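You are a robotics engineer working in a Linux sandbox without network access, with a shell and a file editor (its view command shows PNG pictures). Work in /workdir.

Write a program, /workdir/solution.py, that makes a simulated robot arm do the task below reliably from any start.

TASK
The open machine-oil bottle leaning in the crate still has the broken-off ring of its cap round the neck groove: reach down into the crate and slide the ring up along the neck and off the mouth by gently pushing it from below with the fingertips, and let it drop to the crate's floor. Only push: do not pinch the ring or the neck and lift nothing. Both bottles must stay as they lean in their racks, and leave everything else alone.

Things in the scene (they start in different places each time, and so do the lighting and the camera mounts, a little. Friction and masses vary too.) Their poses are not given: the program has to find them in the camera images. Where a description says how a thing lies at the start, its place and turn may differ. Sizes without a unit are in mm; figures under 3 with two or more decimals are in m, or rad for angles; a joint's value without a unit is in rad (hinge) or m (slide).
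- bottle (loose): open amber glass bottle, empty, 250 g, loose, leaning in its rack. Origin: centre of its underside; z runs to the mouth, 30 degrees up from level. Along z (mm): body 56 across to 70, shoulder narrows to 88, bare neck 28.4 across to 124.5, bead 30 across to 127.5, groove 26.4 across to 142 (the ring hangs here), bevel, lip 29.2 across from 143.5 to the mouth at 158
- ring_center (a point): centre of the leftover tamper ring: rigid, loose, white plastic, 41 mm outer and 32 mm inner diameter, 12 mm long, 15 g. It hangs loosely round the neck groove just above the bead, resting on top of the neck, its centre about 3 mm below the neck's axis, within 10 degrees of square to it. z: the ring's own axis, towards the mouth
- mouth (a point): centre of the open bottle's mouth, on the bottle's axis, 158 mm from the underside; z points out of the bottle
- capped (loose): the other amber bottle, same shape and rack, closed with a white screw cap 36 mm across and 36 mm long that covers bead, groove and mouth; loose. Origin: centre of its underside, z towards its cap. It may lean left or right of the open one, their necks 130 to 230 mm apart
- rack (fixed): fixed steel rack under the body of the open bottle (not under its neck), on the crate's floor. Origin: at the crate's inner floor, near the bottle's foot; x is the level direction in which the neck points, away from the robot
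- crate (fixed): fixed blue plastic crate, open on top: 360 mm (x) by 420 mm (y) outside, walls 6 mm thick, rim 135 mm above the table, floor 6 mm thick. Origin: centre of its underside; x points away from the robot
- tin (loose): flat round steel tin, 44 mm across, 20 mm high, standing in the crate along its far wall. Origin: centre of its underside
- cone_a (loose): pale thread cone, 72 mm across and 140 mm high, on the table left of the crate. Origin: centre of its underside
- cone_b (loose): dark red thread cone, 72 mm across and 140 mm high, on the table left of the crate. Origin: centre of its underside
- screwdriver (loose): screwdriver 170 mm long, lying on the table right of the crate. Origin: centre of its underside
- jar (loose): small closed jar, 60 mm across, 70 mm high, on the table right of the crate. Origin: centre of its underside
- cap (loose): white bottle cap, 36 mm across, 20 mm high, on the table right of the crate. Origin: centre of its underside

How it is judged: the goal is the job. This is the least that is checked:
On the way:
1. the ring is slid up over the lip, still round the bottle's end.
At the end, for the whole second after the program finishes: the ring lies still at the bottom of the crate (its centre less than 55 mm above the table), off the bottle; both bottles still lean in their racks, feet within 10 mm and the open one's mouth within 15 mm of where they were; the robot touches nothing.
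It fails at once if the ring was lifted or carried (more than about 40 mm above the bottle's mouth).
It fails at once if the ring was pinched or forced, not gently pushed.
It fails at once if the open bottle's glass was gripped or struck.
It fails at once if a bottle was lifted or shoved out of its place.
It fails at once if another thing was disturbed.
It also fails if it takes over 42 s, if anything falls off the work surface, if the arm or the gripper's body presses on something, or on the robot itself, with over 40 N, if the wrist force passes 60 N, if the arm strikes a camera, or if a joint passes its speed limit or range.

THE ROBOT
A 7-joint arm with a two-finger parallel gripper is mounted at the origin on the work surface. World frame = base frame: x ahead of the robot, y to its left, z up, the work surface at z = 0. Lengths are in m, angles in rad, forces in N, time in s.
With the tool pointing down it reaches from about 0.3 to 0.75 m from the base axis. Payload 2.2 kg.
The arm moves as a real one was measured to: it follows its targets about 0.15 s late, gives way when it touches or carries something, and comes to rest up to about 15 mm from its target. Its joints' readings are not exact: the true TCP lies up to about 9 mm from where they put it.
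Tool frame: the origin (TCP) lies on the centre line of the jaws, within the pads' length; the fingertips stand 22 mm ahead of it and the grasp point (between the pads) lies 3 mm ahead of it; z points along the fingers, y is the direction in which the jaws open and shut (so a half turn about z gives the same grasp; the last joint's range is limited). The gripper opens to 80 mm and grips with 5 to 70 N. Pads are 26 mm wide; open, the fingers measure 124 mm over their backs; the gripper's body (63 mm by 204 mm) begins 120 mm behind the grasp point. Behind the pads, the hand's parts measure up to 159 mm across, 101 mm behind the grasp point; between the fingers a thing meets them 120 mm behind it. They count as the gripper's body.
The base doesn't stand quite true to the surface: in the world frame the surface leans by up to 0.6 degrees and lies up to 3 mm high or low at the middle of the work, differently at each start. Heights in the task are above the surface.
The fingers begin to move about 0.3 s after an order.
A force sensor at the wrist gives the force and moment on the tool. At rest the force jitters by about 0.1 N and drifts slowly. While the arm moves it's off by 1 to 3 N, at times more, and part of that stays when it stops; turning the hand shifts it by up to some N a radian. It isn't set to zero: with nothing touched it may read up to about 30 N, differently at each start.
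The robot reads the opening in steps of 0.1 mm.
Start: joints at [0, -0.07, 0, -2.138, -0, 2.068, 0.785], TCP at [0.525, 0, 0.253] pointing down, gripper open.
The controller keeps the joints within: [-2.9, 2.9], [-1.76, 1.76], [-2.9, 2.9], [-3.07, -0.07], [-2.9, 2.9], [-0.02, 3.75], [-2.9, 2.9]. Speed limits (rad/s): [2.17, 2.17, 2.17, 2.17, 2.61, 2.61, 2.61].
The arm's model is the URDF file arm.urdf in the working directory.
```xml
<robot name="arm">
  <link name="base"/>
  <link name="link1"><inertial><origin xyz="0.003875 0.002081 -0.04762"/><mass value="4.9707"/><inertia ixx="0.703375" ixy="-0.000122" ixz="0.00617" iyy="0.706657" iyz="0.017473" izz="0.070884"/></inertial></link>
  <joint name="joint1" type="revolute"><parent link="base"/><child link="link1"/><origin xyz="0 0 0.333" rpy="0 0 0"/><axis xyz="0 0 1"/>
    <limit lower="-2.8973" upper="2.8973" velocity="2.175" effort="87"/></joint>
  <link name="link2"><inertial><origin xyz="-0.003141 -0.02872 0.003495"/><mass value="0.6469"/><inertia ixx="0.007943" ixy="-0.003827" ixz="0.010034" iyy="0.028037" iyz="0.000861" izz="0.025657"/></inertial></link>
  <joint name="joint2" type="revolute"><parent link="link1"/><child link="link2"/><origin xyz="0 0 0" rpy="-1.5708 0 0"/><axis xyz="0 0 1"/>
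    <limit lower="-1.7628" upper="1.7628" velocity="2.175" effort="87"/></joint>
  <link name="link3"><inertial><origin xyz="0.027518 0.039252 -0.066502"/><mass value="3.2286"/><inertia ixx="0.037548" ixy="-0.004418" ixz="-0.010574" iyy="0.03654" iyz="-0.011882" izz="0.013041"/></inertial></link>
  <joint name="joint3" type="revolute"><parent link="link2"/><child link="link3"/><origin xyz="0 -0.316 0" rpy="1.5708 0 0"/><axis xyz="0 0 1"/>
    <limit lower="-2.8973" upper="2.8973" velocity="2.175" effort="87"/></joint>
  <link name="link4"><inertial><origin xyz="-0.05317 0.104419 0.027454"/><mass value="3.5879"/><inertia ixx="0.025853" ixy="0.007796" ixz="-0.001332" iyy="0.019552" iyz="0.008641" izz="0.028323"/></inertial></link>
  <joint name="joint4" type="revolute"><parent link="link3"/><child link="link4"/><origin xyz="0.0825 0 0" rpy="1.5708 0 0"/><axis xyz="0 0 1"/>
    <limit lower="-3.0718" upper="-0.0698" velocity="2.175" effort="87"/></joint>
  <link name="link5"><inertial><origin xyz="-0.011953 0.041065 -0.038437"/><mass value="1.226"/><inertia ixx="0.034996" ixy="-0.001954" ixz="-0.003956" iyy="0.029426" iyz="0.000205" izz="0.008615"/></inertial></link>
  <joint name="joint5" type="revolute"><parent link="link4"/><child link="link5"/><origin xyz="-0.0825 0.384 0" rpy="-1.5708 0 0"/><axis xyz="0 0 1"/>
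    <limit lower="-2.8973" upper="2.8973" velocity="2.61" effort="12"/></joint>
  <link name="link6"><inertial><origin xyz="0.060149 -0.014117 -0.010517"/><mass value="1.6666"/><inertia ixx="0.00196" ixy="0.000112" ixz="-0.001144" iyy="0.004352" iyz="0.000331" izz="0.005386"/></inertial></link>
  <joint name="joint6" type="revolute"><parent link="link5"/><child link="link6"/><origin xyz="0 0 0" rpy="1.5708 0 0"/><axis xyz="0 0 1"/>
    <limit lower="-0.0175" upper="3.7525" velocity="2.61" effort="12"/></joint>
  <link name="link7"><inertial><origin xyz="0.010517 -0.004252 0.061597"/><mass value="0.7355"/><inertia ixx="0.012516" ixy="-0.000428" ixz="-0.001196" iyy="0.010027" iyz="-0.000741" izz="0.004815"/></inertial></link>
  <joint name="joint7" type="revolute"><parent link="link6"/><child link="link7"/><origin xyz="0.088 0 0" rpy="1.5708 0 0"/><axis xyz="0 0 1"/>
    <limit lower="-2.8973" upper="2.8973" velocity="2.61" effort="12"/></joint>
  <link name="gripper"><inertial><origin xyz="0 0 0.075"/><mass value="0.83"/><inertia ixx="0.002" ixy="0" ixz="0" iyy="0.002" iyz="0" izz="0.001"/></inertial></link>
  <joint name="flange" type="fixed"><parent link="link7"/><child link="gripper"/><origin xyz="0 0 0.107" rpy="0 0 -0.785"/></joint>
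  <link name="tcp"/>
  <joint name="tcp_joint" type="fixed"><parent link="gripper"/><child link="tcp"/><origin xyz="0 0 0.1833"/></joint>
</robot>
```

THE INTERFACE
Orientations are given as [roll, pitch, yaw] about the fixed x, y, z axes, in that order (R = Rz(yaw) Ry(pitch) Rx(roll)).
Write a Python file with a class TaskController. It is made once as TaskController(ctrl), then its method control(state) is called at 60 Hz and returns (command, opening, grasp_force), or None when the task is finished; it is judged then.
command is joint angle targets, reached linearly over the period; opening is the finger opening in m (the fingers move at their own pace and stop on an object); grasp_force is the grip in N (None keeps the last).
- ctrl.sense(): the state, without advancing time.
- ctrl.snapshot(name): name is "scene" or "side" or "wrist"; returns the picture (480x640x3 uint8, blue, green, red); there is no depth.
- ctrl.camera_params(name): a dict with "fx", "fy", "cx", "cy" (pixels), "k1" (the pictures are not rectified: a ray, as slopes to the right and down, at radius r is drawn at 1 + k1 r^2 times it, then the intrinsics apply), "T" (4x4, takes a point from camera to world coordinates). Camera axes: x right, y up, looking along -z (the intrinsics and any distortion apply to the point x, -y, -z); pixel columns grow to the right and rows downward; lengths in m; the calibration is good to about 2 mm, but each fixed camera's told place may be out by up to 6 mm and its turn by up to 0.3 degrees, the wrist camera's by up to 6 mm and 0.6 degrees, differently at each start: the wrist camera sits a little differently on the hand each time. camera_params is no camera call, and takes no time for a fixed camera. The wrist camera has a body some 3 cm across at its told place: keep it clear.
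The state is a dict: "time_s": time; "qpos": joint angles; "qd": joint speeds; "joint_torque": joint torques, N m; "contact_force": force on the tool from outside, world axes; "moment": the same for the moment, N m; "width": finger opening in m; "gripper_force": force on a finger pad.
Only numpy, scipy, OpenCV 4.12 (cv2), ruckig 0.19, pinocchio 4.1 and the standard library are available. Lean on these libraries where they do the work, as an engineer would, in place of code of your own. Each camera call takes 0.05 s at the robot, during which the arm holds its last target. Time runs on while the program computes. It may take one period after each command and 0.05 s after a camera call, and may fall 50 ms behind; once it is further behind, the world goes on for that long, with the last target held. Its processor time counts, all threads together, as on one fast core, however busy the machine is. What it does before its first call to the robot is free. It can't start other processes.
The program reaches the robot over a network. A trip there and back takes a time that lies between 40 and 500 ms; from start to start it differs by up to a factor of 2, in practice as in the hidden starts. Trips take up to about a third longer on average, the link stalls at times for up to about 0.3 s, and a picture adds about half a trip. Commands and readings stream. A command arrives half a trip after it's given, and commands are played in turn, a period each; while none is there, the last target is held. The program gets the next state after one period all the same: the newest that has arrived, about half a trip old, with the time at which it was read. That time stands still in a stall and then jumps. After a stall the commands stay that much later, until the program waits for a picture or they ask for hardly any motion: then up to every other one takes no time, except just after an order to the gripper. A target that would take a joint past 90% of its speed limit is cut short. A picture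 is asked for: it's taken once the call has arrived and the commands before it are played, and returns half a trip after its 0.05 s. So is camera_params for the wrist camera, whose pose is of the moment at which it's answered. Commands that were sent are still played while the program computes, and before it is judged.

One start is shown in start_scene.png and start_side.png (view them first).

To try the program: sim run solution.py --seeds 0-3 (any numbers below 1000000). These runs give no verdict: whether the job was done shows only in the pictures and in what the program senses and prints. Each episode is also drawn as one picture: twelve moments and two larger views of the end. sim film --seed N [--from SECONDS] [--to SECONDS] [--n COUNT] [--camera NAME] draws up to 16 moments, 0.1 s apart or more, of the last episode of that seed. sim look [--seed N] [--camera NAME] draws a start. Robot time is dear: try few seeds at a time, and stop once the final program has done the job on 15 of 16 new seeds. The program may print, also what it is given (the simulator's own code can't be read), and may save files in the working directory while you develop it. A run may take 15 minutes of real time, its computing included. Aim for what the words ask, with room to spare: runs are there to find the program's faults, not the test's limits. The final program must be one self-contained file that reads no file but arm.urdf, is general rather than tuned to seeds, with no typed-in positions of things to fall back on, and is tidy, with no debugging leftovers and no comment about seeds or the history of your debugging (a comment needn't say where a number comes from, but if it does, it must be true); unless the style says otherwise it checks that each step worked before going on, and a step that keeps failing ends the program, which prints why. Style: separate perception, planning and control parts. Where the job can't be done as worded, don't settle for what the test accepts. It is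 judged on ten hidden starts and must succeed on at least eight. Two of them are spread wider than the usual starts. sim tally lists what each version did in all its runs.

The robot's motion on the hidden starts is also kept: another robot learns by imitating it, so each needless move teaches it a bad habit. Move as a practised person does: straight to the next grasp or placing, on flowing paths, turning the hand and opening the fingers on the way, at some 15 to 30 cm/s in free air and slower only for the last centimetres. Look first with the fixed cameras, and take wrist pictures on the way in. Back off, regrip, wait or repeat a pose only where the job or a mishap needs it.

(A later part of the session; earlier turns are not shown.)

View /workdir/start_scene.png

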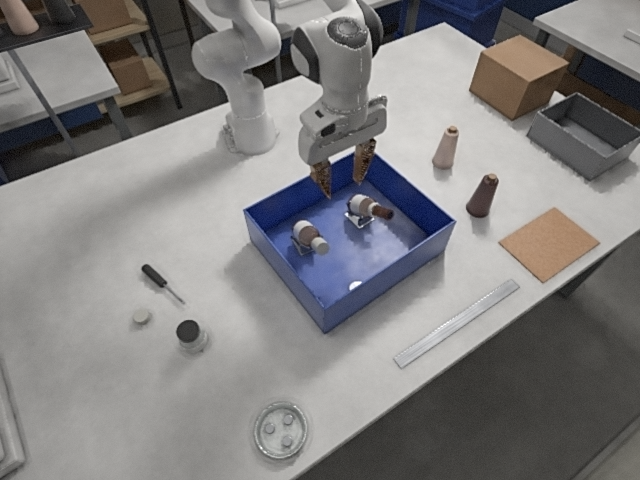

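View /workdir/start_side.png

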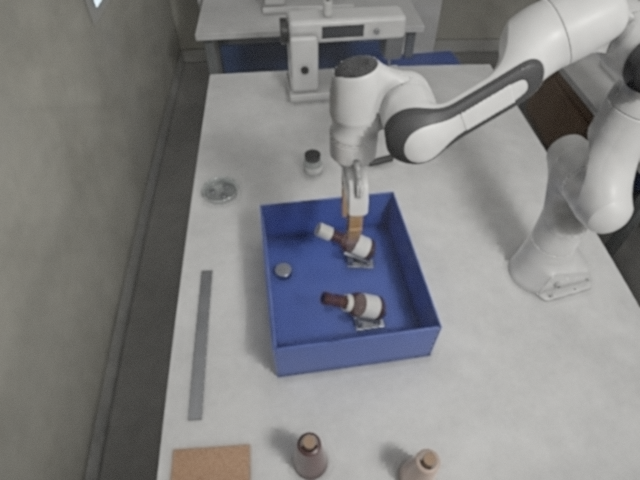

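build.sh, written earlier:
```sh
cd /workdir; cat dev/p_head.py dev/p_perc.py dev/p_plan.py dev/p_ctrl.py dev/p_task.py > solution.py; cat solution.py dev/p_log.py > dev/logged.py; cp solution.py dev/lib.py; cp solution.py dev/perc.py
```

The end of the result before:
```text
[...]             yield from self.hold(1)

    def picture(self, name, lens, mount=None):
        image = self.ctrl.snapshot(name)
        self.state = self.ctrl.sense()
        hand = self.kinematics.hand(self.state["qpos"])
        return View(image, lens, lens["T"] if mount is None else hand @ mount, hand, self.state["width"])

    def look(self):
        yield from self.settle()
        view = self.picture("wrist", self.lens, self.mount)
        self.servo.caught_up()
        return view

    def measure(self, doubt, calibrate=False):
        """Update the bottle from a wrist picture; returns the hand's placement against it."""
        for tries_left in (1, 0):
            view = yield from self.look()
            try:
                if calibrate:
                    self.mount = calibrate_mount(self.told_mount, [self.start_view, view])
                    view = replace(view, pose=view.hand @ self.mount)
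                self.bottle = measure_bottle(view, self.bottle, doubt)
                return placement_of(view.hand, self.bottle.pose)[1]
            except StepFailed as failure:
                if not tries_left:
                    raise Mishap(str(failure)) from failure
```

```bash
cd /workdir && sh dev/build.sh; wc -l dev/p_*.py solution.py; cat dev/p_head.py dev/p_perc.py
```

```bash
cd /workdir && cat dev/p_plan.py dev/p_ctrl.py
```

```bash
cd /workdir && cat dev/p_task.py dev/p_log.py; sim tally
```

```text
   83 dev/p_ctrl.py
   64 dev/p_head.py
   18 dev/p_log.py
  423 dev/p_perc.py
  199 dev/p_plan.py
  228 dev/p_task.py
  997 solution.py
 2012 total
"""Push the tamper ring off the neck of the open bottle that leans in the crate.

Perception   finds the open bottle with the fixed cameras, then fits the outlines of bottle,
             ring and fingers in wrist pictures, so the neck is known relative to the fingertips.
Planning     lays out the hand's paths in the bottle's frame.
Control      makes the compliant arm follow them to a fraction of a millimetre.
TaskController runs the steps and checks each one.
"""
from collections import deque
from dataclasses import dataclass, replace
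from functools import cached_property

import cv2
import numpy as np
import pinocchio as pin
from scipy.interpolate import PchipInterpolator
from scipy.ndimage import map_coordinates, maximum_filter1d
from scipy.optimize import least_squares

cv2.setNumThreads(1)

MM = 1e-3
PERIOD = 1 / 60

# Bottle frame: origin at the centre of the underside, x along the axis to the mouth,
# y level and to the left, z square to both and upwards. The profile is (x, radius).
PROFILE = MM * np.array([(0, 28), (70, 28), (88, 14.2), (124.5, 14.2), (124.5, 15), (127.5, 15),
                         (127.5, 13.2), (142, 13.2), (143.5, 14.6), (158, 14.6)])
NECK_START, BEAD_END, MOUTH = 88 * MM, 127.5 * MM, 158 * MM
BODY_RADIUS, NECK_RADIUS, LIP_RADIUS, BORE_RADIUS = 28 * MM, 14.2 * MM, 14.6 * MM, 9.8 * MM
LABEL = (17.5 * MM, 57.7 * MM)
LEAN = np.radians(30)
FOOT_HEIGHT = 47.5 * MM          # the rack holds the bottle's origin this high above the table
FLOOR_HEIGHT = 6 * MM
RING_RADIUS, RING_BORE, RING_LENGTH = 20.5 * MM, 16 * MM, 12 * MM
# The ring hangs against the bead or, if it has slipped over that, against the shoulder.
RING_RESTS = (BEAD_END + RING_LENGTH / 2, NECK_START + RING_LENGTH / 2)

# A finger is a wedge: its flat pad faces the other finger, its back tapers to the tip.
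TIP_AHEAD = 22 * MM
PAD_HALF_WIDTH = 13 * MM
TIP_THICKNESS, FINGER_TAPER = 1.5 * MM, 0.53
GRIPPER_BODY = MM * np.array([(x, y, z) for x in (-32, 32) for y in (-102, 102) for z in (-98, -190)])


class StepFailed(Exception):
    """A step did not work and cannot be repeated."""


def pose_of(rotation, position):
    pose = np.eye(4)
    pose[:3, :3], pose[:3, 3] = rotation, position
    return pose


def moved(pose, points):
    return points @ pose[:3, :3].T + pose[:3, 3]


def turn(pitch, yaw):
    """Rotation that raises the x axis by pitch and then swings it left by yaw."""
    return pin.rpy.rpyToMatrix(0.0, -pitch, yaw)


# ----------------------------------------------------------------------------------------------
# Perception
# ----------------------------------------------------------------------------------------------

CRATE, GLASS, WHITE, TINTED, RING, BORE, FINGER = range(7)     # TINTED: the label seen through the glass
TYPICAL_COLOUR = np.array([(170, 100, 70), (55, 60, 100), (190, 190, 190), (105, 110, 135), (190, 190, 190),
                           (55, 45, 40), (60, 95, 130)], float)
# Rows: the material expected at a pixel. Columns: what it counts to see crate, glass or white there.
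AGREEMENT = np.array([(0.5, -1, -0.5), (-1, 1, -0.5), (-1, -1, 1), (-1, 0.3, 0.3), (-1, -1, 1), (0, 0, -1)],
                     np.float32)
REACH_X, REACH_Y = (0.25, 0.85), (-0.45, 0.45)     # the part of the table that is searched


@dataclass
class View:
    """A picture, its camera, and the hand's pose and opening when it was taken."""
    image: np.ndarray
    lens: dict
    pose: np.ndarray
    hand: np.ndarray
    opening: float

    def project(self, points):
        local = (points - self.pose[:3, 3]) @ self.pose[:3, :3]
        slope = local[..., :2] * (1, -1) / -local[..., 2:]
        slope = slope * (1 + self.lens["k1"] * np.minimum((slope ** 2).sum(-1, keepdims=True), 2))
        return slope * (self.lens["fx"], self.lens["fy"]) + (self.lens["cx"], self.lens["cy"])

    def scale(self, point):
        """Pixels per metre at a world point."""
        return self.lens["fx"] / np.linalg.norm(point - self.pose[:3, 3])

    def paint(self, canvas, points, value):
        """Fill the convex outline of those world points that lie in front of the camera."""
        points = points[(self.pose[:3, 3] - points) @ self.pose[:3, 2] > 20 * MM]
        if len(points):
            hull = cv2.convexHull(np.round(16 * self.project(points)).astype(np.int32))
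            cv2.fillConvexPoly(canvas, hull, value, shift=4)

    def paint_fingers(self, canvas, value, margin=0.0):
        for side in (1, -1):
            corners = [(x * (PAD_HALF_WIDTH + margin), side * (self.opening / 2 + y), TIP_AHEAD - back)
                       for x in (1, -1) for back in (-margin, 0.1)
                       for y in (-margin, TIP_THICKNESS + FINGER_TAPER * back + margin)]
            self.paint(canvas, moved(self.hand, np.array(corners)), value)

    @cached_property
    def materials(self):
        """Soft per-pixel memberships of CRATE, GLASS and WHITE; zero outside the crate and on the hand."""
        blue, green, red = cv2.split(self.image.astype(np.float32))
        blueness = (blue - red) / (blue + red + 20)
        redness = (red - green) / (red + green + 20)
        crate = np.clip((blueness - 0.08) / 0.1, 0, 1)
        glass = np.clip((redness - 0.03) / 0.05, 0, 1) * (1 - crate)
        white = np.clip((green - 70) / 30, 0, 1) * (1 - crate) * (1 - glass)
        table, usable = np.zeros((2, *crate.shape), np.uint8)
        self.paint(table, np.mgrid[slice(*REACH_X, 13j), slice(*REACH_Y, 19j), 0:1].reshape(3, -1).T, 1)
        blobs, _ = cv2.findContours(table * (blueness > 0.15), cv2.RETR_EXTERNAL, cv2.CHAIN_APPROX_SIMPLE)
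        if blobs:
            cv2.fillConvexPoly(usable, cv2.convexHull(max(blobs, key=cv2.contourArea)), 1)
        self.paint_fingers(usable, 0, margin=2 * MM)
        if np.linalg.norm(self.pose[:3, 3] - self.hand[:3, 3]) > 0.3:
            self.paint(usable, moved(self.hand, GRIPPER_BODY), 0)
        return np.dstack([crate, glass, white]) * usable[..., None]


def lookup(image, pixels):
    """Nearest pixel values; zero outside the picture."""
    col, row = np.moveaxis(np.rint(pixels).astype(int), -1, 0)
    inside = (col >= 0) & (col < image.shape[1]) & (row >= 0) & (row < image.shape[0])
    values = image[row * inside, col * inside]
    values[~inside] = 0
    return values


def image_normals(view, points, tangents):
    """Pixels of outline points and unit normals to the outline there."""
    pixels = view.project(points)
    along = view.project(points + 0.1 * MM * tangents) - pixels
    normals = along[:, ::-1] * (1, -1)
    return pixels, normals / np.linalg.norm(normals, axis=1, keepdims=True)


def colour_steps(image, pixels, normals, reach):
    """Offsets along each normal, and the change of colour per pixel at each of them."""
    offsets = np.arange(-reach - 1, reach + 1.25, 0.5)
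    spots = (pixels[:, None, None] + offsets[:, None, None] * normals[:, None, None]
             + np.array([-1, 0, 1])[:, None] * (normals[:, ::-1] * (1, -1))[:, None, None])
    where = [spots[..., 1], spots[..., 0]]
    profile = np.stack([map_coordinates(image[..., c], where, np.float32, order=1, mode="nearest").mean(-1)
                        for c in range(3)], -1)
    return offsets[2:-2], (profile[:, 4:] - profile[:, :-4]) / 2


def outermost_edge(offsets, response, least):
    """Sub-pixel offset of the last marked peak in each row, and whether it is a clear one."""
    rows = np.arange(len(response))
    marked = (response == maximum_filter1d(response, 3, axis=1)) & (response > 0.5 * response.max(1, keepdims=True))
    peak = len(offsets) - 1 - marked[:, ::-1].argmax(1)
    inner = np.clip(peak, 1, len(offsets) - 2)
    before, top, after = (response[rows, inner + k] for k in (-1, 0, 1))
    shift = 0.5 * (after - before) / np.maximum(2 * top - before - after, 1e-6)
    return offsets[inner] + 0.5 * np.clip(shift, -1, 1), (peak == inner) & (top > least)


def finger_outline(opening):
    """Points and tangents, in the tool frame, of the fingertips' edges that a wrist picture shows.

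    The tangents run so that the image normals point out of the finger.
    """
    back = np.linspace(3, 30, 16) * MM
    across = np.linspace(-0.75, 0.75, 14) * PAD_HALF_WIDTH
    rear = np.linspace(6, 36, 8) * MM
    points, tangents = [], []
    for side in (1, -1):
        pad = side * opening / 2
        points += [(PAD_HALF_WIDTH, pad + side * (TIP_THICKNESS + FINGER_TAPER * b), TIP_AHEAD - b) for b in back]
        points += [(x, pad, TIP_AHEAD) for x in across]
        points += [(-PAD_HALF_WIDTH, pad, TIP_AHEAD - b) for b in rear]
        tangents += ([(0, FINGER_TAPER, -side)] * len(back) + [(side, 0, 0)] * len(across)
                     + [(0, 0, side)] * len(rear))
    return np.array(points), np.array(tangents, float)


def calibrate_mount(told, views):
    """Pose of the wrist camera on the hand, shifted so that the fingertips appear where they are."""
    outlines = [finger_outline(view.opening) for view in views]

    def on_hand(view, shift):
        return replace(view, pose=pose_of(told[:3, :3], told[:3, 3] + shift))

    shifts = np.mgrid[-8:9, -8:9, -8:9].reshape(3, -1).T * MM
    score = 0
    for view, (points, tangents) in zip(views, outlines):
        pixels, normals = image_normals(on_hand(view, 0), points, tangents)
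        offsets, steps = colour_steps(view.image, pixels, normals, 28)
        bluer = np.sqrt(np.maximum(steps @ (0.9, 0.1, -0.3), 0))     # crate and table are both bluer than a finger
        slopes = np.array([((on_hand(view, axis * MM).project(points) - pixels) * normals).sum(1) / MM
                           for axis in np.eye(3)])
        columns = np.clip(np.rint(2 * (shifts @ slopes - offsets[0])).astype(int), 0, len(offsets) - 1)
        score = score + bluer[np.arange(len(points)), columns].sum(1)
    shift = shifts[score.argmax()]

    for reach in (4, 3):
        matches = []
        for view, (points, tangents) in zip(views, outlines):
            pixels, normals = image_normals(on_hand(view, shift), points, tangents)
            offsets, steps = colour_steps(view.image, pixels, normals, reach)
            offset, clear = outermost_edge(offsets, np.linalg.norm(steps, axis=-1), least=5)
            matches.append((view, points[clear], normals[clear], (pixels + offset[:, None] * normals)[clear]))

        def misfit(s):
            return np.concatenate([((on_hand(view, s).project(points) - target) * normals).sum(1)
                                   for view, points, normals, target in matches])

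        shift = least_squares(lambda s: np.r_[misfit(s) / 0.4, s / (4 * MM)], shift, x_scale=MM, loss="cauchy").x
    if (np.abs(misfit(shift)) < 1).sum() < 0.4 * sum(len(points) for points, _ in outlines):
        raise StepFailed("the fingertips were not found in the wrist picture")
    return pose_of(told[:3, :3], told[:3, 3] + shift)


@dataclass
class Bottle:
    """The open bottle with its ring."""
    place: np.ndarray        # the point of the axis at the bead, in the world
    yaw: float
    pitch: float = LEAN
    ring_x: float = BEAD_END + RING_LENGTH / 2     # the ring's centre and turn, in the bottle frame
    ring_y: float = 0.0
    ring_pitch: float = np.radians(-4)
    ring_yaw: float = 0.0

    @property
    def values(self):
        return np.r_[self.place, self.yaw, self.pitch, self.ring_x, self.ring_y, self.ring_pitch, self.ring_yaw]

    @classmethod
    def from_values(cls, values):
        return cls(values[:3], *values[3:])

    @property
    def pose(self):
        rotation = turn(self.pitch, self.yaw)
        return pose_of(rotation, self.place - BEAD_END * rotation[:, 0])

    @property
    def ring_rear(self):
        return self.ring_x - RING_LENGTH / 2

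    @property
    def ring_pose(self):
        sag = RING_BORE - np.interp(self.ring_x, *PROFILE.T)
        return self.pose @ pose_of(turn(self.ring_pitch, self.ring_yaw), (self.ring_x, self.ring_y, -max(sag, 0)))


def circle(x, radius, count=32):
    angle = np.linspace(0, 2 * np.pi, count, endpoint=False)
    return np.c_[np.full(count, x), radius * np.cos(angle), radius * np.sin(angle)]


def rim_outline(x, radius, count):
    points = circle(x, radius, count)
    return points, np.cross((1, 0, 0), points) / radius


def end_outline(eye, x, radius, count, facing):
    """The half of a cylinder's rim whose wall is turned towards the eye (facing), or the other half."""
    points, tangents = rim_outline(x, radius, count)
    keep = (((eye - points) * points)[:, 1:].sum(1) > 0) == facing
    return points[keep], tangents[keep]


def flank_outline(eye, start, end, radius, count):
    """The two lines along which a cylinder about the x axis is grazed by rays from the eye."""
    half = np.arccos(min(radius / np.hypot(eye[1], eye[2]), 1))
    angle = np.repeat(np.arctan2(eye[2], eye[1]) + np.array([half, -half]), count)
    points = np.c_[np.tile(np.linspace(start, end, count), 2), radius * np.cos(angle), radius * np.sin(angle)]
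    return points, np.tile((1.0, 0, 0), (2 * count, 1))


def render(view, bottle):
    """Which material each pixel should show.

    The parts are painted from foot to mouth, as the cameras see the bottle from its mouth's side.
    """
    canvas = np.full(view.image.shape[:2], CRATE, np.uint8)
    pose, ring_front = bottle.pose, bottle.ring_rear + RING_LENGTH

    def glass(start, end):
        for (x0, r0), (x1, r1) in zip(PROFILE, PROFILE[1:]):
            a, b = max(x0, start), min(x1, end)
            if a < b:
                ra, rb = np.interp((a, b), (x0, x1), (r0, r1))
                view.paint(canvas, moved(pose, np.r_[circle(a, ra), circle(b, rb)]), GLASS)

    glass(0, LABEL[0])
    view.paint(canvas, moved(pose, np.concatenate([circle(x, BODY_RADIUS) for x in LABEL])), WHITE)
    glass(LABEL[1], NECK_START)
    view.paint(canvas, moved(pose, circle(LABEL[1], BODY_RADIUS)), TINTED)
    glass(NECK_START, ring_front)
    ring = np.concatenate([circle(x * RING_LENGTH / 2, RING_RADIUS) for x in (-1, 1)])
    view.paint(canvas, moved(bottle.ring_pose, ring), RING)
    glass(ring_front, MOUTH)
    view.paint(canvas, moved(pose, circle(MOUTH, BORE_RADIUS)), BORE)
    return canvas


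def align(view, bottle, reach):
    """Slide the bottle's rendering over the picture. Returns the best shift in pixels and its score (to 1)."""
    canvas = render(view, bottle)
    surround = cv2.dilate((canvas != CRATE).astype(np.uint8), np.ones((7, 7)))
    x, y, w, h = cv2.boundingRect(surround)
    if not w:
        return np.zeros(2), 0.0
    template = AGREEMENT[canvas[y:y + h, x:x + w]] * surround[y:y + h, x:x + w, None]
    padded = cv2.copyMakeBorder(view.materials, *[reach] * 4, cv2.BORDER_CONSTANT)
    scores = cv2.matchTemplate(padded[y:y + h + 2 * reach, x:x + w + 2 * reach], template, cv2.TM_CCORR)
    _, score, _, place = cv2.minMaxLoc(scores)
    return np.subtract(place, reach), score / template.max(-1).sum()


def register(views, guess, reach, yaws, ring_places):
    """Move a rough guess to where its rendering suits the pictures best, trying turns and ring places."""
    def best(variants):
        results = [[align(view, bottle, round(reach * view.scale(guess.place))) for view in views]
                   for bottle in variants]
        scores = [np.mean([score for _, score in result]) for result in results]
        k = np.argmax(scores)
        return variants[k], [shift for shift, _ in results[k]], scores[k]

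    bottle, shifts, score = best([replace(guess, ring_x=x) for x in ring_places])
    if len(yaws):
        bottle, shifts, score = best([replace(bottle, yaw=guess.yaw + yaw) for yaw in yaws])
    targets = [view.project(guess.place) + shift for view, shift in zip(views, shifts)]

    def misfit(place):
        off = [(view.project(place) - target) / view.scale(guess.place) for view, target in zip(views, targets)]
        return np.r_[np.ravel(off) / (2 * MM), (place - guess.place) / (reach, reach, 4 * MM)]

    return replace(bottle, place=least_squares(misfit, guess.place, x_scale=MM, loss="soft_l1").x), score


def find_ring(view, bottle):
    """Where along the neck the ring is (its centre), or None if the neck is bare."""
    stations = np.arange(NECK_START + RING_LENGTH / 2, MOUTH, 3 * MM)
    gains = []
    for x in stations:
        mask = render(view, replace(bottle, ring_x=x, ring_y=0, ring_yaw=0)) == RING
        gains.append(np.dot(cv2.mean(view.materials, mask.view(np.uint8))[:3], AGREEMENT[RING]))
    return stations[np.argmax(gains)] if max(gains) > -0.1 else None


def match_outline(view, bottle, reach):
    """Find the model's visible edges in the picture.

    Returns, for the glass and for the ring: model points, image normals, the pixels found, and how
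    many were looked for.
    """
    canvas = render(view, bottle)
    view.paint_fingers(canvas, FINGER, margin=0.5 * MM)
    eye, ring_eye = (moved(np.linalg.inv(pose), view.pose[:3, 3]) for pose in (bottle.pose, bottle.ring_pose))
    half = RING_LENGTH / 2
    glass = [(flank_outline(eye, 90 * MM, 123 * MM, NECK_RADIUS, 18), GLASS),
             (flank_outline(eye, 145 * MM, 156 * MM, LIP_RADIUS, 8), GLASS),
             (end_outline(eye, MOUTH, LIP_RADIUS, 36, facing=False), GLASS),
             (rim_outline(MOUTH, BORE_RADIUS, 36), BORE),
             (rim_outline(LABEL[0], BODY_RADIUS, 56), WHITE),
             (rim_outline(LABEL[1], BODY_RADIUS, 56), TINTED)]
    ring = [(flank_outline(ring_eye, -0.7 * half, 0.7 * half, RING_RADIUS, 6), RING),
            (end_outline(ring_eye, -half, RING_RADIUS, 56, facing=True), RING),
            (end_outline(ring_eye, half, RING_RADIUS, 56, facing=False), RING)]
    matches = []
    for pose, curves in ((bottle.pose, glass), (bottle.ring_pose, ring)):
        points, tangents = (np.concatenate([curve[k] for curve, _ in curves]) for k in (0, 1))
        owner = np.concatenate([np.full(len(curve[0]), material) for curve, material in curves])
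        pixels, normals = image_normals(view, moved(pose, points), tangents @ pose[:3, :3].T)
        outward = view.project(moved(pose, points * (1, 1.01, 1.01))) - pixels
        normals *= np.sign((normals * outward).sum(1, keepdims=True))
        inner, outer = (lookup(canvas, pixels + k * normals) for k in (-2, 2))
        change = TYPICAL_COLOUR[outer] - TYPICAL_COLOUR[inner]
        seen = ((inner == owner) & (outer != FINGER) & change.any(1)
                & (pixels > reach + 2).all(1) & (pixels < np.array(canvas.shape[::-1]) - reach - 3).all(1))
        points, pixels, normals, change = points[seen], pixels[seen], normals[seen], change[seen]
        change /= np.linalg.norm(change, axis=1, keepdims=True)
        offsets, steps = colour_steps(view.image, pixels, normals, reach)
        offset, clear = outermost_edge(offsets, np.einsum("nsc,nc->ns", steps, change), least=3)
        matches.append((points[clear], normals[clear], (pixels + offset[:, None] * normals)[clear], len(points)))
    return matches


def tempered(residuals):
    """Residuals whose squares add up to the Cauchy loss, so that outliers count little but priors in full."""
    return np.sign(residuals) * np.sqrt(np.log1p(residuals ** 2))


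def fit_bottle(view, guess, doubt, reaches):
    """Refine a guess, good to about doubt, against a picture's edges. Also returns the share of edges found."""
    spread = np.r_[[doubt] * 3, np.radians([3, 0.5]), 3 * MM, 1 * MM, np.radians([2, 2])]
    bottle = Bottle(guess.place, guess.yaw, ring_x=guess.ring_x)
    expected = bottle.values
    for reach in reaches:
        matches = match_outline(view, bottle, reach)

        def misfit(values):
            trial = Bottle.from_values(values)
            return np.concatenate([((view.project(moved(pose, points)) - target) * normals).sum(1) for
                                   pose, (points, normals, target, _) in zip((trial.pose, trial.ring_pose), matches)])

        fit = least_squares(lambda v: np.r_[tempered(misfit(v) / (0.35 * reach)), (v - expected) / spread],
                            bottle.values, x_scale=spread, ftol=1e-3)
        bottle = Bottle.from_values(fit.x)
    return bottle, (np.abs(misfit(bottle.values)) < 1.2).sum() / max(sum(match[3] for match in matches), 50)


def measure_bottle(view, guess, doubt):
    """Locate bottle and ring in a close wrist picture, from a guess that is good to about doubt."""
    yaws = np.radians([-9, -6, -3, 0, 3, 6, 9]) if doubt > 4 * MM else ()
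    bottle, _ = register([view], guess, 4 * doubt, yaws, {guess.ring_x, *RING_RESTS})
    ring_x = find_ring(view, bottle)
    if ring_x is None:
        raise StepFailed("there is no ring on the bottle's neck")
    bottle, found = fit_bottle(view, replace(bottle, ring_x=ring_x), doubt, (6, 4, 2.5))
    if found < 0.55:
        raise StepFailed("the wrist picture does not match the open bottle")
    return bottle


def find_open_bottle(views):
    """Search the table for a leaning bottle whose end is bare glass."""
    # Probes in the bottle frame (mm), each with what it counts to see crate, glass or white there.
    probes = ([((x, y, 27), (-1, 0, 1)) for x in (25, 37, 49) for y in (-9, 9)]
              + [((x, y, z), (-1, 1, 0)) for x, y, z in ((66, 0, 27), (74, 12, 20), (74, -12, 20))]
              + [((x, y, 12), (-1, 1, 0)) for x in (104, 112, 120) for y in (-6, 6)]
              + [((x, y, 9), (-1, 1.5, -1.5)) for x in (148, 155) for y in (-8, 0, 8)]
              + [((x, y, 0), (0.5, -0.5, -0.5)) for x in (112, 150) for y in (-30, 30)]
              + [((185, 0, 0), (0.5, -0.5, -0.5))])
    points = np.array([point for point, _ in probes]) * MM - (BEAD_END, 0, 0)
    gains = np.array([gain for _, gain in probes], np.float32)
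    maps = [cv2.blur(view.materials, (3, 3)) for view in views]

    height = FOOT_HEIGHT + BEAD_END * np.sin(LEAN)
    places = np.mgrid[slice(*REACH_X, 6 * MM), slice(*REACH_Y, 6 * MM), height:height + 1].reshape(3, -1).T
    near_glass = sum(lookup(cv2.dilate(image[..., GLASS], np.ones((9, 9))), view.project(places)) > 0.6
                     for view, image in zip(views, maps))
    in_sight = sum(lookup(image, view.project(places)).sum(1) > 0.3 for view, image in zip(views, maps))
    places = places[near_glass >= np.clip(in_sight, 1, 2)]
    if not len(places):
        raise StepFailed("no amber glass is in sight")

    def agreement(yaw):
        """About the mean gain of the probes in sight, marked down where few are."""
        probed = places[:, None] + points @ turn(LEAN, yaw).T
        seen = sum(lookup(image, view.project(probed)) for view, image in zip(views, maps))
        return (seen * gains).sum((1, 2)) / (seen.sum((1, 2)) + len(points))

    yaws = np.radians(np.arange(-64, 65, 8))
    scores = np.array([agreement(yaw) for yaw in yaws])
    k, i = np.unravel_index(scores.argmax(), scores.shape)
    bottle, score = register(views, Bottle(places[i], yaws[k]), 20 * MM, np.radians([-8, -4, 0, 4, 8]), RING_RESTS)
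    if score < 0.2:
        raise StepFailed("the open bottle was not found")
    return bottle


def ring_on_floor(view, bottle):
    """World position of a white ring lying flat on the crate's floor near the mouth, or None."""
    cell = 2 * MM
    grid = np.moveaxis(np.mgrid[-0.16:0.16:cell, -0.16:0.16:cell, 0:1], 0, -1)[:, :, 0]
    floor = grid + np.r_[moved(bottle.pose, np.array([MOUTH, 0, 0]))[:2], FLOOR_HEIGHT + 0.7 * RING_LENGTH]
    white = lookup(view.materials, view.project(floor))[..., WHITE]
    radius = np.hypot(*np.mgrid[-15:16, -15:16]) * cell
    bore, wall, around = (cv2.filter2D(white, -1, zone / zone.sum()) for zone in (
        radius < 0.6 * RING_BORE, (radius > RING_BORE) & (radius < RING_RADIUS), np.abs(radius - 27 * MM) < cell))
    score = wall - bore - around
    return floor[np.unravel_index(score.argmax(), score.shape)] if score.max() > 0.45 else None


def something_moved(before, after):
    """Whether a white patch in the crate changed between two pictures from the same place."""
    changed = np.abs(before.materials[..., WHITE] - after.materials[..., WHITE]) > 0.7
    return cv2.erode(changed.view(np.uint8), np.ones((2, 2))).sum() > 8
```

```text
# ----------------------------------------------------------------------------------------------
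# Planning
# ----------------------------------------------------------------------------------------------
# A stance places the hand in the bottle frame: (x, z) of the fingertips' leading corner and the
# fingers' slant from square to the axis (positive: the tips trail). The neck is round, so the hand
# may roll about it; that spare freedom keeps the wrist clear of its singular, stretched posture.

ENTRY_OPENING = 42 * MM
PUSH_OPENING = 32.4 * MM         # clears the bead, yet is well inside the ring's outer diameter
PUSH_SPEED = 22 * MM
SCOOP_OPENING = 29 * MM
SCOOP_SLANT = np.radians(50)     # lets the tips' corners into the nook between ring and shoulder
NOOK_DEPTH = 4.9 * MM            # so slanted, the tips meet the shoulder this far beyond the ring's rim
ELBOW_FOLD = -2.95               # the elbow is not folded further than this when choosing a slant
FLIP = np.diag([1.0, -1, -1])
LEADING_CORNER = np.array([PAD_HALF_WIDTH, 0, TIP_AHEAD])


class Kinematics:
    def __init__(self):
        self.model = pin.buildModelFromUrdf("arm.urdf")
        self.data = self.model.createData()
        self.tcp, self.flange = self.model.getFrameId("tcp"), self.model.getFrameId("gripper")
        self.limits = self.model.lowerPositionLimit + 0.05, self.model.upperPositionLimit - 0.05

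    def hand(self, joints):
        pin.framesForwardKinematics(self.model, self.data, joints)
        return self.data.oMf[self.tcp].homogeneous.copy()

    def jacobian(self, joints, frame):
        return pin.computeFrameJacobian(self.model, self.data, joints, frame, pin.LOCAL_WORLD_ALIGNED)


def rolled(bottle_pose, roll):
    return bottle_pose @ pose_of(pin.rpy.rpyToMatrix(roll, 0.0, 0.0), (0, 0, 0))


def placement_of(hand, bottle_pose):
    """The hand's roll about the neck, and its corner position and angles in the frame so rolled."""
    across = -bottle_pose[:3, :3].T @ hand[:3, 1]
    roll = np.arctan2(across[2], across[1])
    local = np.linalg.inv(rolled(bottle_pose, roll)) @ hand
    return roll, np.r_[moved(local, LEADING_CORNER), pin.rpy.matrixToRpy(local[:3, :3] @ FLIP)]


def placement_for(stance):
    x, z, slant = stance
    return np.array([x, 0, z, 0, slant, 0])


def solve_path(kinematics, joints, bottle_pose, roll, placements):
    """Joint angles that take the hand through the placements, with the roll as an eighth, stiffer joint."""
    ease = np.array([1, 1, 1, 1, 1, 1, 1.5, 0.14])
    axis = bottle_pose[:3, 0]
    path = []
    for placement in placements:
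        rotation = pin.rpy.rpyToMatrix(placement[3:]) @ FLIP
        local = pose_of(rotation, placement[:3] - rotation @ LEADING_CORNER)
        for _ in range(2):
            goal, now = rolled(bottle_pose, roll) @ local, kinematics.hand(joints)
            error = np.r_[goal[:3, 3] - now[:3, 3], pin.log3(goal[:3, :3] @ now[:3, :3].T)]
            about_neck = np.r_[pin.skew(axis) @ (goal[:3, 3] - bottle_pose[:3, 3]), axis]
            jacobian = np.c_[kinematics.jacobian(joints, kinematics.tcp), -about_neck] * ease
            step = ease * (jacobian.T @ np.linalg.solve(jacobian @ jacobian.T + 1e-6 * np.eye(6), error))
            joints, roll = joints + step[:7], roll + step[7]
        path.append(joints)
    path = np.array(path)
    if (path < kinematics.limits[0]).any() or (path > kinematics.limits[1]).any() or np.abs(error).max() > 2 * MM:
        raise StepFailed("the path leaves the arm's reach")
    return path


def plan_stroke(kinematics, joints, bottle, legs):
    """Joint angles, one row a period, through legs of (seconds, stance), from rest to rest."""
    roll, start = placement_of(kinematics.hand(joints), bottle.pose)
    times = np.cumsum([0] + [seconds for seconds, _ in legs])
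    keys = [start] + [placement_for(stance) for _, stance in legs]
    curve = PchipInterpolator(np.r_[-1, times, times[-1] + 1], [start, *keys, keys[-1]])
    return solve_path(kinematics, joints, bottle.pose, roll, curve(np.arange(PERIOD, times[-1] + PERIOD, PERIOD)))


def plan_transit(kinematics, joints, bottle, stance):
    """A sweep in joint space that comes down on a stance from above."""
    hand = kinematics.hand(joints)
    roll, start = placement_of(hand, bottle.pose)
    end = placement_for(stance)
    arch = min(50 * MM, 0.4 * np.linalg.norm(end[:3] - start[:3]))
    above = end + np.r_[bottle.pose[2, :3] * arch, 0, 0, 0]
    path = solve_path(kinematics, joints, bottle.pose, roll,
                      np.r_[np.linspace(start, above, 40), np.linspace(above, end, 8)])
    goal = path[-1]
    via = path[39] + (joints - goal) / 4
    distance = np.linalg.norm(kinematics.hand(goal)[:3, 3] - hand[:3, 3])
    seconds = max(0.45 + distance / 0.24, 1.4 * np.abs(goal - joints).max())
    t = np.linspace(0, 1, round(seconds / PERIOD) + 1)[1:, None]
    s = t ** 3 * (10 - 15 * t + 6 * t ** 2)
    return (1 - s) ** 2 * joints + 2 * s * (1 - s) * via + s ** 2 * goal


def square_slant(kinematics, joints, bottle):
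    """The slant for pushing: about square to the ring, or as near to that as the elbow allows."""
    for slant in np.radians([4, 8, 12, 16, 20]):
        try:
            if plan_transit(kinematics, joints, bottle, above_neck(bottle, slant))[-1, 3] > ELBOW_FOLD:
                break
        except StepFailed:
            continue
    return slant


def fits_astride(bottle):
    """Whether the bare neck behind the ring is long enough for the fingers' width."""
    return bottle.ring_rear > NECK_START + 2 * PAD_HALF_WIDTH + 6 * MM


def above_neck(bottle, slant):
    return min(bottle.ring_rear, BEAD_END) - 9 * MM, 42 * MM, slant


def descent_legs(bottle, slant):
    """Line up over the neck, then down on either side of it, behind the ring."""
    x, _, _ = above_neck(bottle, slant)
    return [(0.4, (x, 22 * MM, slant)), (0.55, (x, -13 * MM, slant))]


def push_legs(start, slant):
    """Up the neck from x = start and off the mouth.

    The tips climb a little faster than the neck, so that their friction helps the ring over the bevel.
    """
    lead_in, end = start + 5 * MM, MOUTH + 6 * MM
    return [(0.65, (lead_in, -12 * MM, slant)), ((end - lead_in) / PUSH_SPEED, (end, -3 * MM, slant))]


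def exit_legs(slant):
    """On past the mouth and up out of the crate."""
    return [(0.35, (MOUTH + 13 * MM, 12 * MM, slant)), (0.6, (MOUTH + 15 * MM, 60 * MM, slant))]


def withdrawal_legs(x, z, slant):
    """Away from a stance along the fingers' own length."""
    return [(1.0, (x + 45 * MM * np.sin(slant), z + 45 * MM * np.cos(slant), slant))]


def at_rim(x, depth, slant, gap=0.0):
    """The stance in which the scooping fingers' leading edges pass gap behind the rim of a ring whose
    rear face is at x, and the tips reach depth beyond that rim."""
    rim = np.sqrt(RING_RADIUS ** 2 - (SCOOP_OPENING / 2) ** 2) - (RING_BORE - NECK_RADIUS)
    sin, cos = np.sin(slant), np.cos(slant)
    return x - depth * sin - gap * cos, rim - depth * cos + gap * sin, slant


def rim_x(bottle):
    """Where the upper part of the ring's rear face is; the ring hangs with its top leading."""
    return max(bottle.ring_rear + 1 * MM, NECK_START - 1 * MM)


def over_nook(bottle, height):
    """Lined up with the nook between the shoulder and a ring that has slipped down to it."""
    return at_rim(rim_x(bottle), -height, SCOOP_SLANT, gap=1.8 * MM)


def nook_approach_legs(bottle):
    return [(0.5, over_nook(bottle, 20 * MM)), (0.6, over_nook(bottle, 5 * MM))]


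def feeling_legs(bottle):
    """Slowly into the nook, to a little beyond where its bottom should be."""
    return [(0.7, over_nook(bottle, -1.5 * MM)), (1.7, over_nook(bottle, -NOOK_DEPTH - 3 * MM))]


def scoop_legs(bottle):
    """From the bottom of the nook up to the ring, then push while the fingers start to turn square.

    Slanted fingers would wedge if they slid deeper along the ring, so they roll on its rim instead.
    """
    x, depth = rim_x(bottle), NOOK_DEPTH - 0.3 * MM
    return [(0.5, at_rim(x + 0.5 * MM, depth, SCOOP_SLANT)),
            (0.8, at_rim(x + 7 * MM, depth, SCOOP_SLANT - np.radians(4))),
            (1.2, at_rim(max(x + 10 * MM, 102 * MM), depth - 0.4 * MM, np.radians(31)))]


def righting_legs(bottle, slant):
    """Push on to just short of the bead, turning as square as the shoulder behind the fingers allows."""
    return [(1.5, at_rim(max(rim_x(bottle), 110 * MM), 5.5 * MM, max(slant, np.radians(15))))]


def bead_legs(bottle, slant):
    """Ease the ring onto the bead, the tips rising to help it up the step."""
    x = max(rim_x(bottle), 110 * MM)
    return [(0.6, at_rim(x + 1 * MM, 7.5 * MM, max(slant, np.radians(12)))),
            (0.7, at_rim(x + 5 * MM, 4 * MM, slant + np.radians(4))), (0.6, at_rim(x + 9 * MM, 6 * MM, slant))]


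def sinking_legs(start, slant):
    """Clear of the shoulder at x = start, sink down astride the neck once the fingers have widened."""
    return [(0.55, (start, 5 * MM, slant)), (0.8, (start + 1 * MM, -12 * MM, slant))]


# ----------------------------------------------------------------------------------------------
# Control
# ----------------------------------------------------------------------------------------------

class Servo:
    """Turns wanted joint angles into the targets that make the arm reach them.

    The arm acts as a damped spring towards its targets, with dry friction in the joints. The servo
    offsets the targets by the spring travel that friction, damping, inertia and the hand's
    unbalanced weight take up, and integrates the error that is left. The figures were fitted to
    recorded free moves.
    """
    JOINT_STIFFNESS = np.diag([40.0, 30, 50, 25, 35, 25, 10])
    FLANGE_STIFFNESS = np.diag([750.0] * 3 + [15.0] * 3)
    JOINT_DAMPING = np.diag([5.6, 6.4, 6.4, 6.0, 3.5, 2.15, 1.2])
    FLANGE_DAMPING = np.diag([37.0] * 3 + [2.0] * 3)
    ROTOR_INERTIA = np.array([0.22, 0.35, 0.13, 0.12, 0.1, 0.04, 0.05])
    FRICTION = np.array([0.95, 0.8, 0.81, 0.68, 0.9, 0.855, 0.37])
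    FRICTION_PER_LOAD = np.array([0, 0.023, 0, 0, 0, 0, 0])
    TORQUE_BIAS = np.array([0, -1.17, 0, 0.73, 0, 0.16, 0.02])
    HAND_MASS_MOMENT = np.array([0.008, -0.014, 0.055])
    DRIVE_DELAY = 0.085
    INTEGRAL_RATE = 2.0
    MAX_STEP = 0.03

    def __init__(self, kinematics, joints, trip):
        self.kinematics = kinematics
        self.delay = trip + self.DRIVE_DELAY
        self.lag = min(round(self.delay / PERIOD), 45)       # the same in periods
        self.wanted = np.array(joints)
        self.target = np.array(joints)
        self.history = deque([self.wanted] * 80, maxlen=80)
        self.trim = np.zeros(7)
        self.sliding = np.zeros(7)
        self.read_at = -1.0
        self.stalled = self.backlog = 0

    def caught_up(self):
        """To be called after a picture, which waits for all commands to be played."""
        self.stalled = self.backlog = 0

    def tracking_error(self, state):
        """Joint error against the wanted angles in force when the reading was taken.

        A stall in the link may have left the commands that much later, so the closest candidate counts.
        """
        errors = np.array(self.history)[-self.lag - self.backlog - 1:-self.lag + 1] - state["qpos"]
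        return errors[np.linalg.norm(errors, axis=1).argmin()]

    def follow(self, joints, state):
        """The joint targets for this period."""
        arm = self.kinematics
        speed = (joints - self.wanted) / PERIOD
        acceleration = (joints - 2 * self.wanted + self.history[-2]) / PERIOD ** 2
        self.wanted = joints
        self.history.append(joints)

        correction = np.zeros(7)
        if state["time_s"] > self.read_at:
            self.read_at, self.stalled = state["time_s"], 0
            error = self.tracking_error(state)
            error = np.clip(error - np.clip(error, -2e-4, 2e-4), -0.01, 0.01)
            rate = min(self.INTEGRAL_RATE, 0.35 / self.delay)
            correction = rate * PERIOD * error
            self.trim = np.clip(self.trim + correction, -0.02, 0.02)
        else:
            self.stalled += 1
            self.backlog = max(self.backlog, self.stalled)
        self.sliding = np.clip(self.sliding + np.clip((speed * PERIOD + correction) / 1e-4, -0.4, 0.4), -1, 1)

        jacobian = arm.jacobian(joints, arm.flange)
        stiffness = self.JOINT_STIFFNESS + jacobian.T @ self.FLANGE_STIFFNESS @ jacobian
        damping = self.JOINT_DAMPING + jacobian.T @ self.FLANGE_DAMPING @ jacobian
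        weight = jacobian[3:].T @ np.cross(arm.hand(joints)[:3, :3] @ self.HAND_MASS_MOMENT, (0, 0, 9.81))
        load = pin.computeGeneralizedGravity(arm.model, arm.data, joints).copy()
        inertia = pin.rnea(arm.model, arm.data, joints, speed, acceleration) - load + self.ROTOR_INERTIA * acceleration
        friction = (self.FRICTION + self.FRICTION_PER_LOAD * np.abs(load)) * self.sliding
        torque = friction + self.TORQUE_BIAS + weight + damping @ speed + inertia
        step = joints + self.trim + np.linalg.solve(stiffness, torque) - self.target
        self.target = np.clip(self.target + step / max(1, np.abs(step).max() / self.MAX_STEP), *arm.limits)
        return self.target
```

```text
class ForceWatch:
    """Notices a quick rise of the wrist force; the sensor's offset and slow drift cancel out."""

    def __init__(self):
        self.readings = deque(maxlen=60)

    def add(self, force):
        self.readings.append(force)

    def rise(self):
        if len(self.readings) < 15:
            return 0.0
        forces = np.array(self.readings)
        return np.linalg.norm(forces[-5:].mean(0) - np.median(forces[:-10], axis=0))


# ----------------------------------------------------------------------------------------------
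# The task
# ----------------------------------------------------------------------------------------------

class Mishap(StepFailed):
    """A step did not work, but may after backing off."""


class TaskController:
    """Runs the job as a generator that yields the joint targets, one set a period."""
    ATTEMPTS = 3
    LAST_START, LAST_WAIT = 23.0, 40.0     # no attempt, and no wait, starts later than this
    GENTLE, BUMP, KNOCK = 2.5, 6.0, 12.0   # rises of wrist force that stop a push, a short move, a fast one
    TOUCH, PINCH = 0.08, 1.2               # pad forces that show a touch, and that stop any move
    GRIP = 5.0

    def __init__(self, ctrl):
        self.ctrl = ctrl
        self.kinematics = Kinematics()
        self.watch = ForceWatch()
        self.state = ctrl.sense()
        self.opening = 80 * MM
        self.servo = self.bottle = self.slant = None
        self.lens = self.mount = self.told_mount = self.start_view = self.last_view = None
        self.steps = self.job()

    def control(self, state):
        self.state = state
        try:
            return next(self.steps), self.opening, self.GRIP
        except StopIteration:
            return None
        except StepFailed as failure:
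            print("Stopped:", failure)
            return None

    def job(self):
        self.survey()
        for attempt in range(1, self.ATTEMPTS + 1):
            try:
                yield from self.take_ring_off()
                break
            except Mishap as mishap:
                print(f"Attempt {attempt}: {mishap}")
                yield from self.back_off()
                if attempt == self.ATTEMPTS or self.state["time_s"] > self.LAST_START:
                    raise StepFailed("the ring is still on the bottle") from mishap
        yield from self.see_ring_rest()

    # Steps

    def survey(self):
        """Find the open bottle from the start pose, and time the link on the way."""
        views = [self.picture(name, self.ctrl.camera_params(name)) for name in ("scene", "side")]
        asked = self.state["time_s"]
        self.lens = self.ctrl.camera_params("wrist")
        answered = self.ctrl.sense()["time_s"]
        views.append(self.picture("wrist", self.lens))
        trip = max(min(answered - asked, (self.state["time_s"] - answered - 0.05) / 1.5), 0.04)
        self.servo = Servo(self.kinematics, self.state["qpos"], trip)
        self.told_mount = self.mount = np.linalg.inv(views[-1].hand) @ self.lens["T"]
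        self.start_view = views[-1]
        self.bottle = find_open_bottle(views)
        self.slant = square_slant(self.kinematics, self.servo.wanted, self.bottle)

    def take_ring_off(self):
        yield from self.hover()
        if fits_astride(self.bottle):
            yield from self.get_astride()
        else:
            yield from self.scoop()
        self.opening = PUSH_OPENING
        _, placement = placement_of(self.kinematics.hand(self.servo.wanted), self.bottle.pose)
        push = push_legs(placement[0], self.slant)
        path = plan_stroke(self.kinematics, self.servo.wanted, self.bottle, push + exit_legs(self.slant))
        pushing = round(sum(seconds for seconds, _ in push) / PERIOD) + self.servo.lag
        yield from self.move(path[:pushing], self.GENTLE)
        yield from self.move(path[pushing:], self.BUMP)
        self.last_view = yield from self.look()
        ring_x = find_ring(self.last_view, self.bottle)
        if ring_x is not None:
            self.bottle = replace(self.bottle, ring_x=ring_x)
            raise Mishap("the fingers passed the ring without taking it along")

    def hover(self):
        """Go above the neck, in the attitude that suits where the ring is, and measure from there."""
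        for _ in range(2):
            astride = fits_astride(self.bottle)
            self.opening = ENTRY_OPENING if astride else SCOOP_OPENING
            stance = above_neck(self.bottle, self.slant) if astride else over_nook(self.bottle, 40 * MM)
            yield from self.move(plan_transit(self.kinematics, self.servo.wanted, self.bottle, stance), self.KNOCK)
            yield from self.measure(6 * MM, calibrate=True)
            if fits_astride(self.bottle) == astride:
                return
        raise Mishap("the pictures disagree on where the ring is")

    def get_astride(self):
        yield from self.stroke(descent_legs(self.bottle, self.slant), self.BUMP)
        placement = yield from self.measure(2 * MM)
        if placement[0] > self.bottle.ring_rear or abs(placement[1]) > ENTRY_OPENING / 2 - NECK_RADIUS:
            raise Mishap("the fingers are not astride the neck behind the ring")

    def scoop(self):
        """Fetch a ring that has slipped down the neck, and end astride the neck behind it."""
        yield from self.stroke(nook_approach_legs(self.bottle), self.BUMP)
        yield from self.measure(2 * MM)
        yield from self.feel_nook()
        yield from self.nudge(scoop_legs(self.bottle), slack=1 * MM)
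        yield from self.nudge(righting_legs(self.bottle, self.slant), slack=3 * MM)
        placement = yield from self.nudge(bead_legs(self.bottle, self.slant), slack=4 * MM)
        self.opening = PUSH_OPENING
        yield from self.stroke(sinking_legs(placement[0], self.slant), self.GENTLE)

    def feel_nook(self):
        """Sink the tips until they just touch the shoulder, which tells its distance better than a picture."""
        for joints in plan_stroke(self.kinematics, self.servo.wanted, self.bottle, feeling_legs(self.bottle)):
            if self.state["gripper_force"] > self.TOUCH:
                break
            yield from self.move([joints], self.GENTLE)
        hand = self.kinematics.hand(self.state["qpos"])
        _, (x, _, z, _, _, _) = placement_of(hand, self.bottle.pose)
        floor_x, floor_z, slant = over_nook(self.bottle, -NOOK_DEPTH)
        further = (floor_x - x) * np.sin(slant) + (floor_z - z) * np.cos(slant)
        if further < -3 * MM:
            raise Mishap("the fingertips landed on the ring")
        self.bottle = replace(self.bottle, place=self.bottle.place + further * hand[:3, 2])
        self.mount = pose_of(np.eye(3), (0, 0, further)) @ self.mount

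    def nudge(self, legs, slack):
        """Push the ring along some legs and check that its rear is at most slack behind the tips."""
        yield from self.stroke(legs, self.GENTLE)
        _, (x, _, _) = legs[-1]
        self.bottle = replace(self.bottle, ring_x=x + RING_LENGTH / 2 + 2 * MM)
        placement = yield from self.measure(2 * MM)
        if self.bottle.ring_rear < placement[0] - slack:
            raise Mishap("the fingertips slipped over the ring")
        return placement

    def back_off(self):
        """Draw the fingers away from the ring along their own length."""
        _, (x, _, z, _, slant, _) = placement_of(self.kinematics.hand(self.state["qpos"]), self.bottle.pose)
        yield from self.stroke(withdrawal_legs(x, z, slant))
        yield from self.settle()

    def see_ring_rest(self):
        """Wait until the ring is seen to lie still, or nothing white moves in the crate any more."""
        before, pause = [self.last_view], 0.1
        while self.state["time_s"] < self.LAST_WAIT:
            yield from self.hold(round(pause / PERIOD))
            views = [self.picture("wrist", self.lens, self.mount)]
            place = ring_on_floor(views[0], self.bottle)
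            if place is not None and not something_moved(before[0], views[0]):
                print(f"Done: the ring lies on the crate's floor at x = {place[0]:.3f}, y = {place[1]:.3f}")
                return
            views.append(self.picture("side", self.ctrl.camera_params("side")))
            if len(before) == len(views) and not any(map(something_moved, before, views)):
                print("Done: the neck is bare and nothing moves; the ring is hidden or stands on its rim")
                return
            before, pause = views, 0.6
        raise StepFailed("the ring is off the bottle but has not come to rest")

    # Moving and looking

    def move(self, path, limit=None):
        for joints in path:
            self.watch.add(self.state["contact_force"])
            if limit and (self.watch.rise() > limit or self.state["gripper_force"] > self.PINCH):
                raise Mishap("the fingers met too much resistance")
            yield self.servo.follow(joints, self.state)

    def stroke(self, legs, limit=None):
        yield from self.move(plan_stroke(self.kinematics, self.servo.wanted, self.bottle, legs), limit)

    def hold(self, periods):
        yield from self.move([self.servo.wanted] * periods)

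    def settle(self):
        """Hold until the readings show the hand at rest on its goal, or for a second at most."""
        goal = self.kinematics.hand(self.servo.wanted)[:3, 3]
        yield from self.hold(self.servo.lag - 3)
        for _ in range(60):
            joints = self.state["qpos"]
            speed = np.linalg.norm(self.kinematics.jacobian(joints, self.kinematics.tcp)[:3] @ self.state["qd"])
            if speed < 5 * MM and np.linalg.norm(self.kinematics.hand(joints)[:3, 3] - goal) < 3 * MM:
                return
            yield from self.hold(1)

    def picture(self, name, lens, mount=None):
        image = self.ctrl.snapshot(name)
        self.state = self.ctrl.sense()
        hand = self.kinematics.hand(self.state["qpos"])
        return View(image, lens, lens["T"] if mount is None else hand @ mount, hand, self.state["width"])

    def look(self):
        yield from self.settle()
        view = self.picture("wrist", self.lens, self.mount)
        self.servo.caught_up()
        return view

    def measure(self, doubt, calibrate=False):
        """Update the bottle from a wrist picture; returns the hand's placement against it."""
        for tries_left in (1, 0):
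            view = yield from self.look()
            try:
                if calibrate:
                    self.mount = calibrate_mount(self.told_mount, [self.start_view, view])
                    view = replace(view, pose=view.hand @ self.mount)
                self.bottle = measure_bottle(view, self.bottle, doubt)
                return placement_of(view.hand, self.bottle.pose)[1]
            except StepFailed as failure:
                if not tries_left:
                    raise Mishap(str(failure)) from failure


import pickle as _pk, time as _t
_Base = TaskController
class TaskController(_Base):
    def __init__(s, ctrl):
        s._views=[]; s._log=[]; super().__init__(ctrl)
    def picture(s,*a,**k):
        v=super().picture(*a,**k); s._views.append(dict(name=a[0],image=v.image,lens=v.lens,pose=v.pose,hand=v.hand,opening=v.opening,state=dict(s.state),guess=getattr(getattr(s,'bottle',None),'values',None))); return v
    def measure(s,*a,**k):
        p=yield from super().measure(*a,**k); s._views[-1]['fit']=s.bottle.values; s._views[-1]['pose']=s._views[-1]['hand']@s.mount
        np.set_printoptions(precision=1,suppress=True); b=s.bottle; print('t %.1f'%s.state['time_s'],'hand',p[:3]*1e3,np.degrees(p[3:]),'ring',np.array([b.ring_rear,b.ring_y])*1e3,np.degrees([b.ring_pitch,b.ring_yaw]),'b',b.place*1e3,np.degrees([b.yaw,b.pitch]),'m',(s.mount-s.told_mount)[:3,3]*1e3); return p
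    def control(s,st):
        r=super().control(st)
        if r is None:
            n=f"/workdir/data/run_{_t.time():.3f}.pkl"; print(n); _pk.dump(dict(views=s._views,log=s._log),open(n,"wb"))
        else: s._log.append((dict(st),r,s.servo.wanted.copy(),s.bottle.values.copy(),s.servo.delay,s.watch.rise()))
        return r
version 1, dev/grab.py: 2 runs, on seeds 0-1; peak wrist force 0 N, highest fall 0 mm
version 2, dev/grab.py: 16 runs, on seeds 0-15; peak wrist force 0 N, highest fall 0 mm
version 3, dev/arm_test.py: 3 runs, on seeds 0-2; peak wrist force 1 N, highest fall 0 mm
version 4, dev/logged.py: 3 runs, on seeds 0-2; peak wrist force 2 N, highest fall 57 mm
version 5, dev/logged.py: 2 runs, on seeds 3-4; peak wrist force 5 N, highest fall 57 mm
version 6, dev/touch.py: 5 runs, on seeds 3-4,37,42,46; peak wrist force 4 N, highest fall 0 mm
version 7, dev/logged.py: 3 runs, on seeds 3-4,42; peak wrist force 2 N, highest fall 61 mm
version 8, dev/touch.py: 3 runs, on seeds 0-2; peak wrist force 2 N, highest fall 0 mm
version 9, dev/logged.py: 6 runs, on seeds 5-7,37,42,46; peak wrist force 2 N, highest fall 70 mm
version 10, dev/touch.py: 1 runs, on seeds 46; peak wrist force 2 N, highest fall 0 mm
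version 11, dev/logged.py: 3 runs, on seeds 4,37,46; peak wrist force 2 N, highest fall 74 mm
The program as it stands hasn't run.
```

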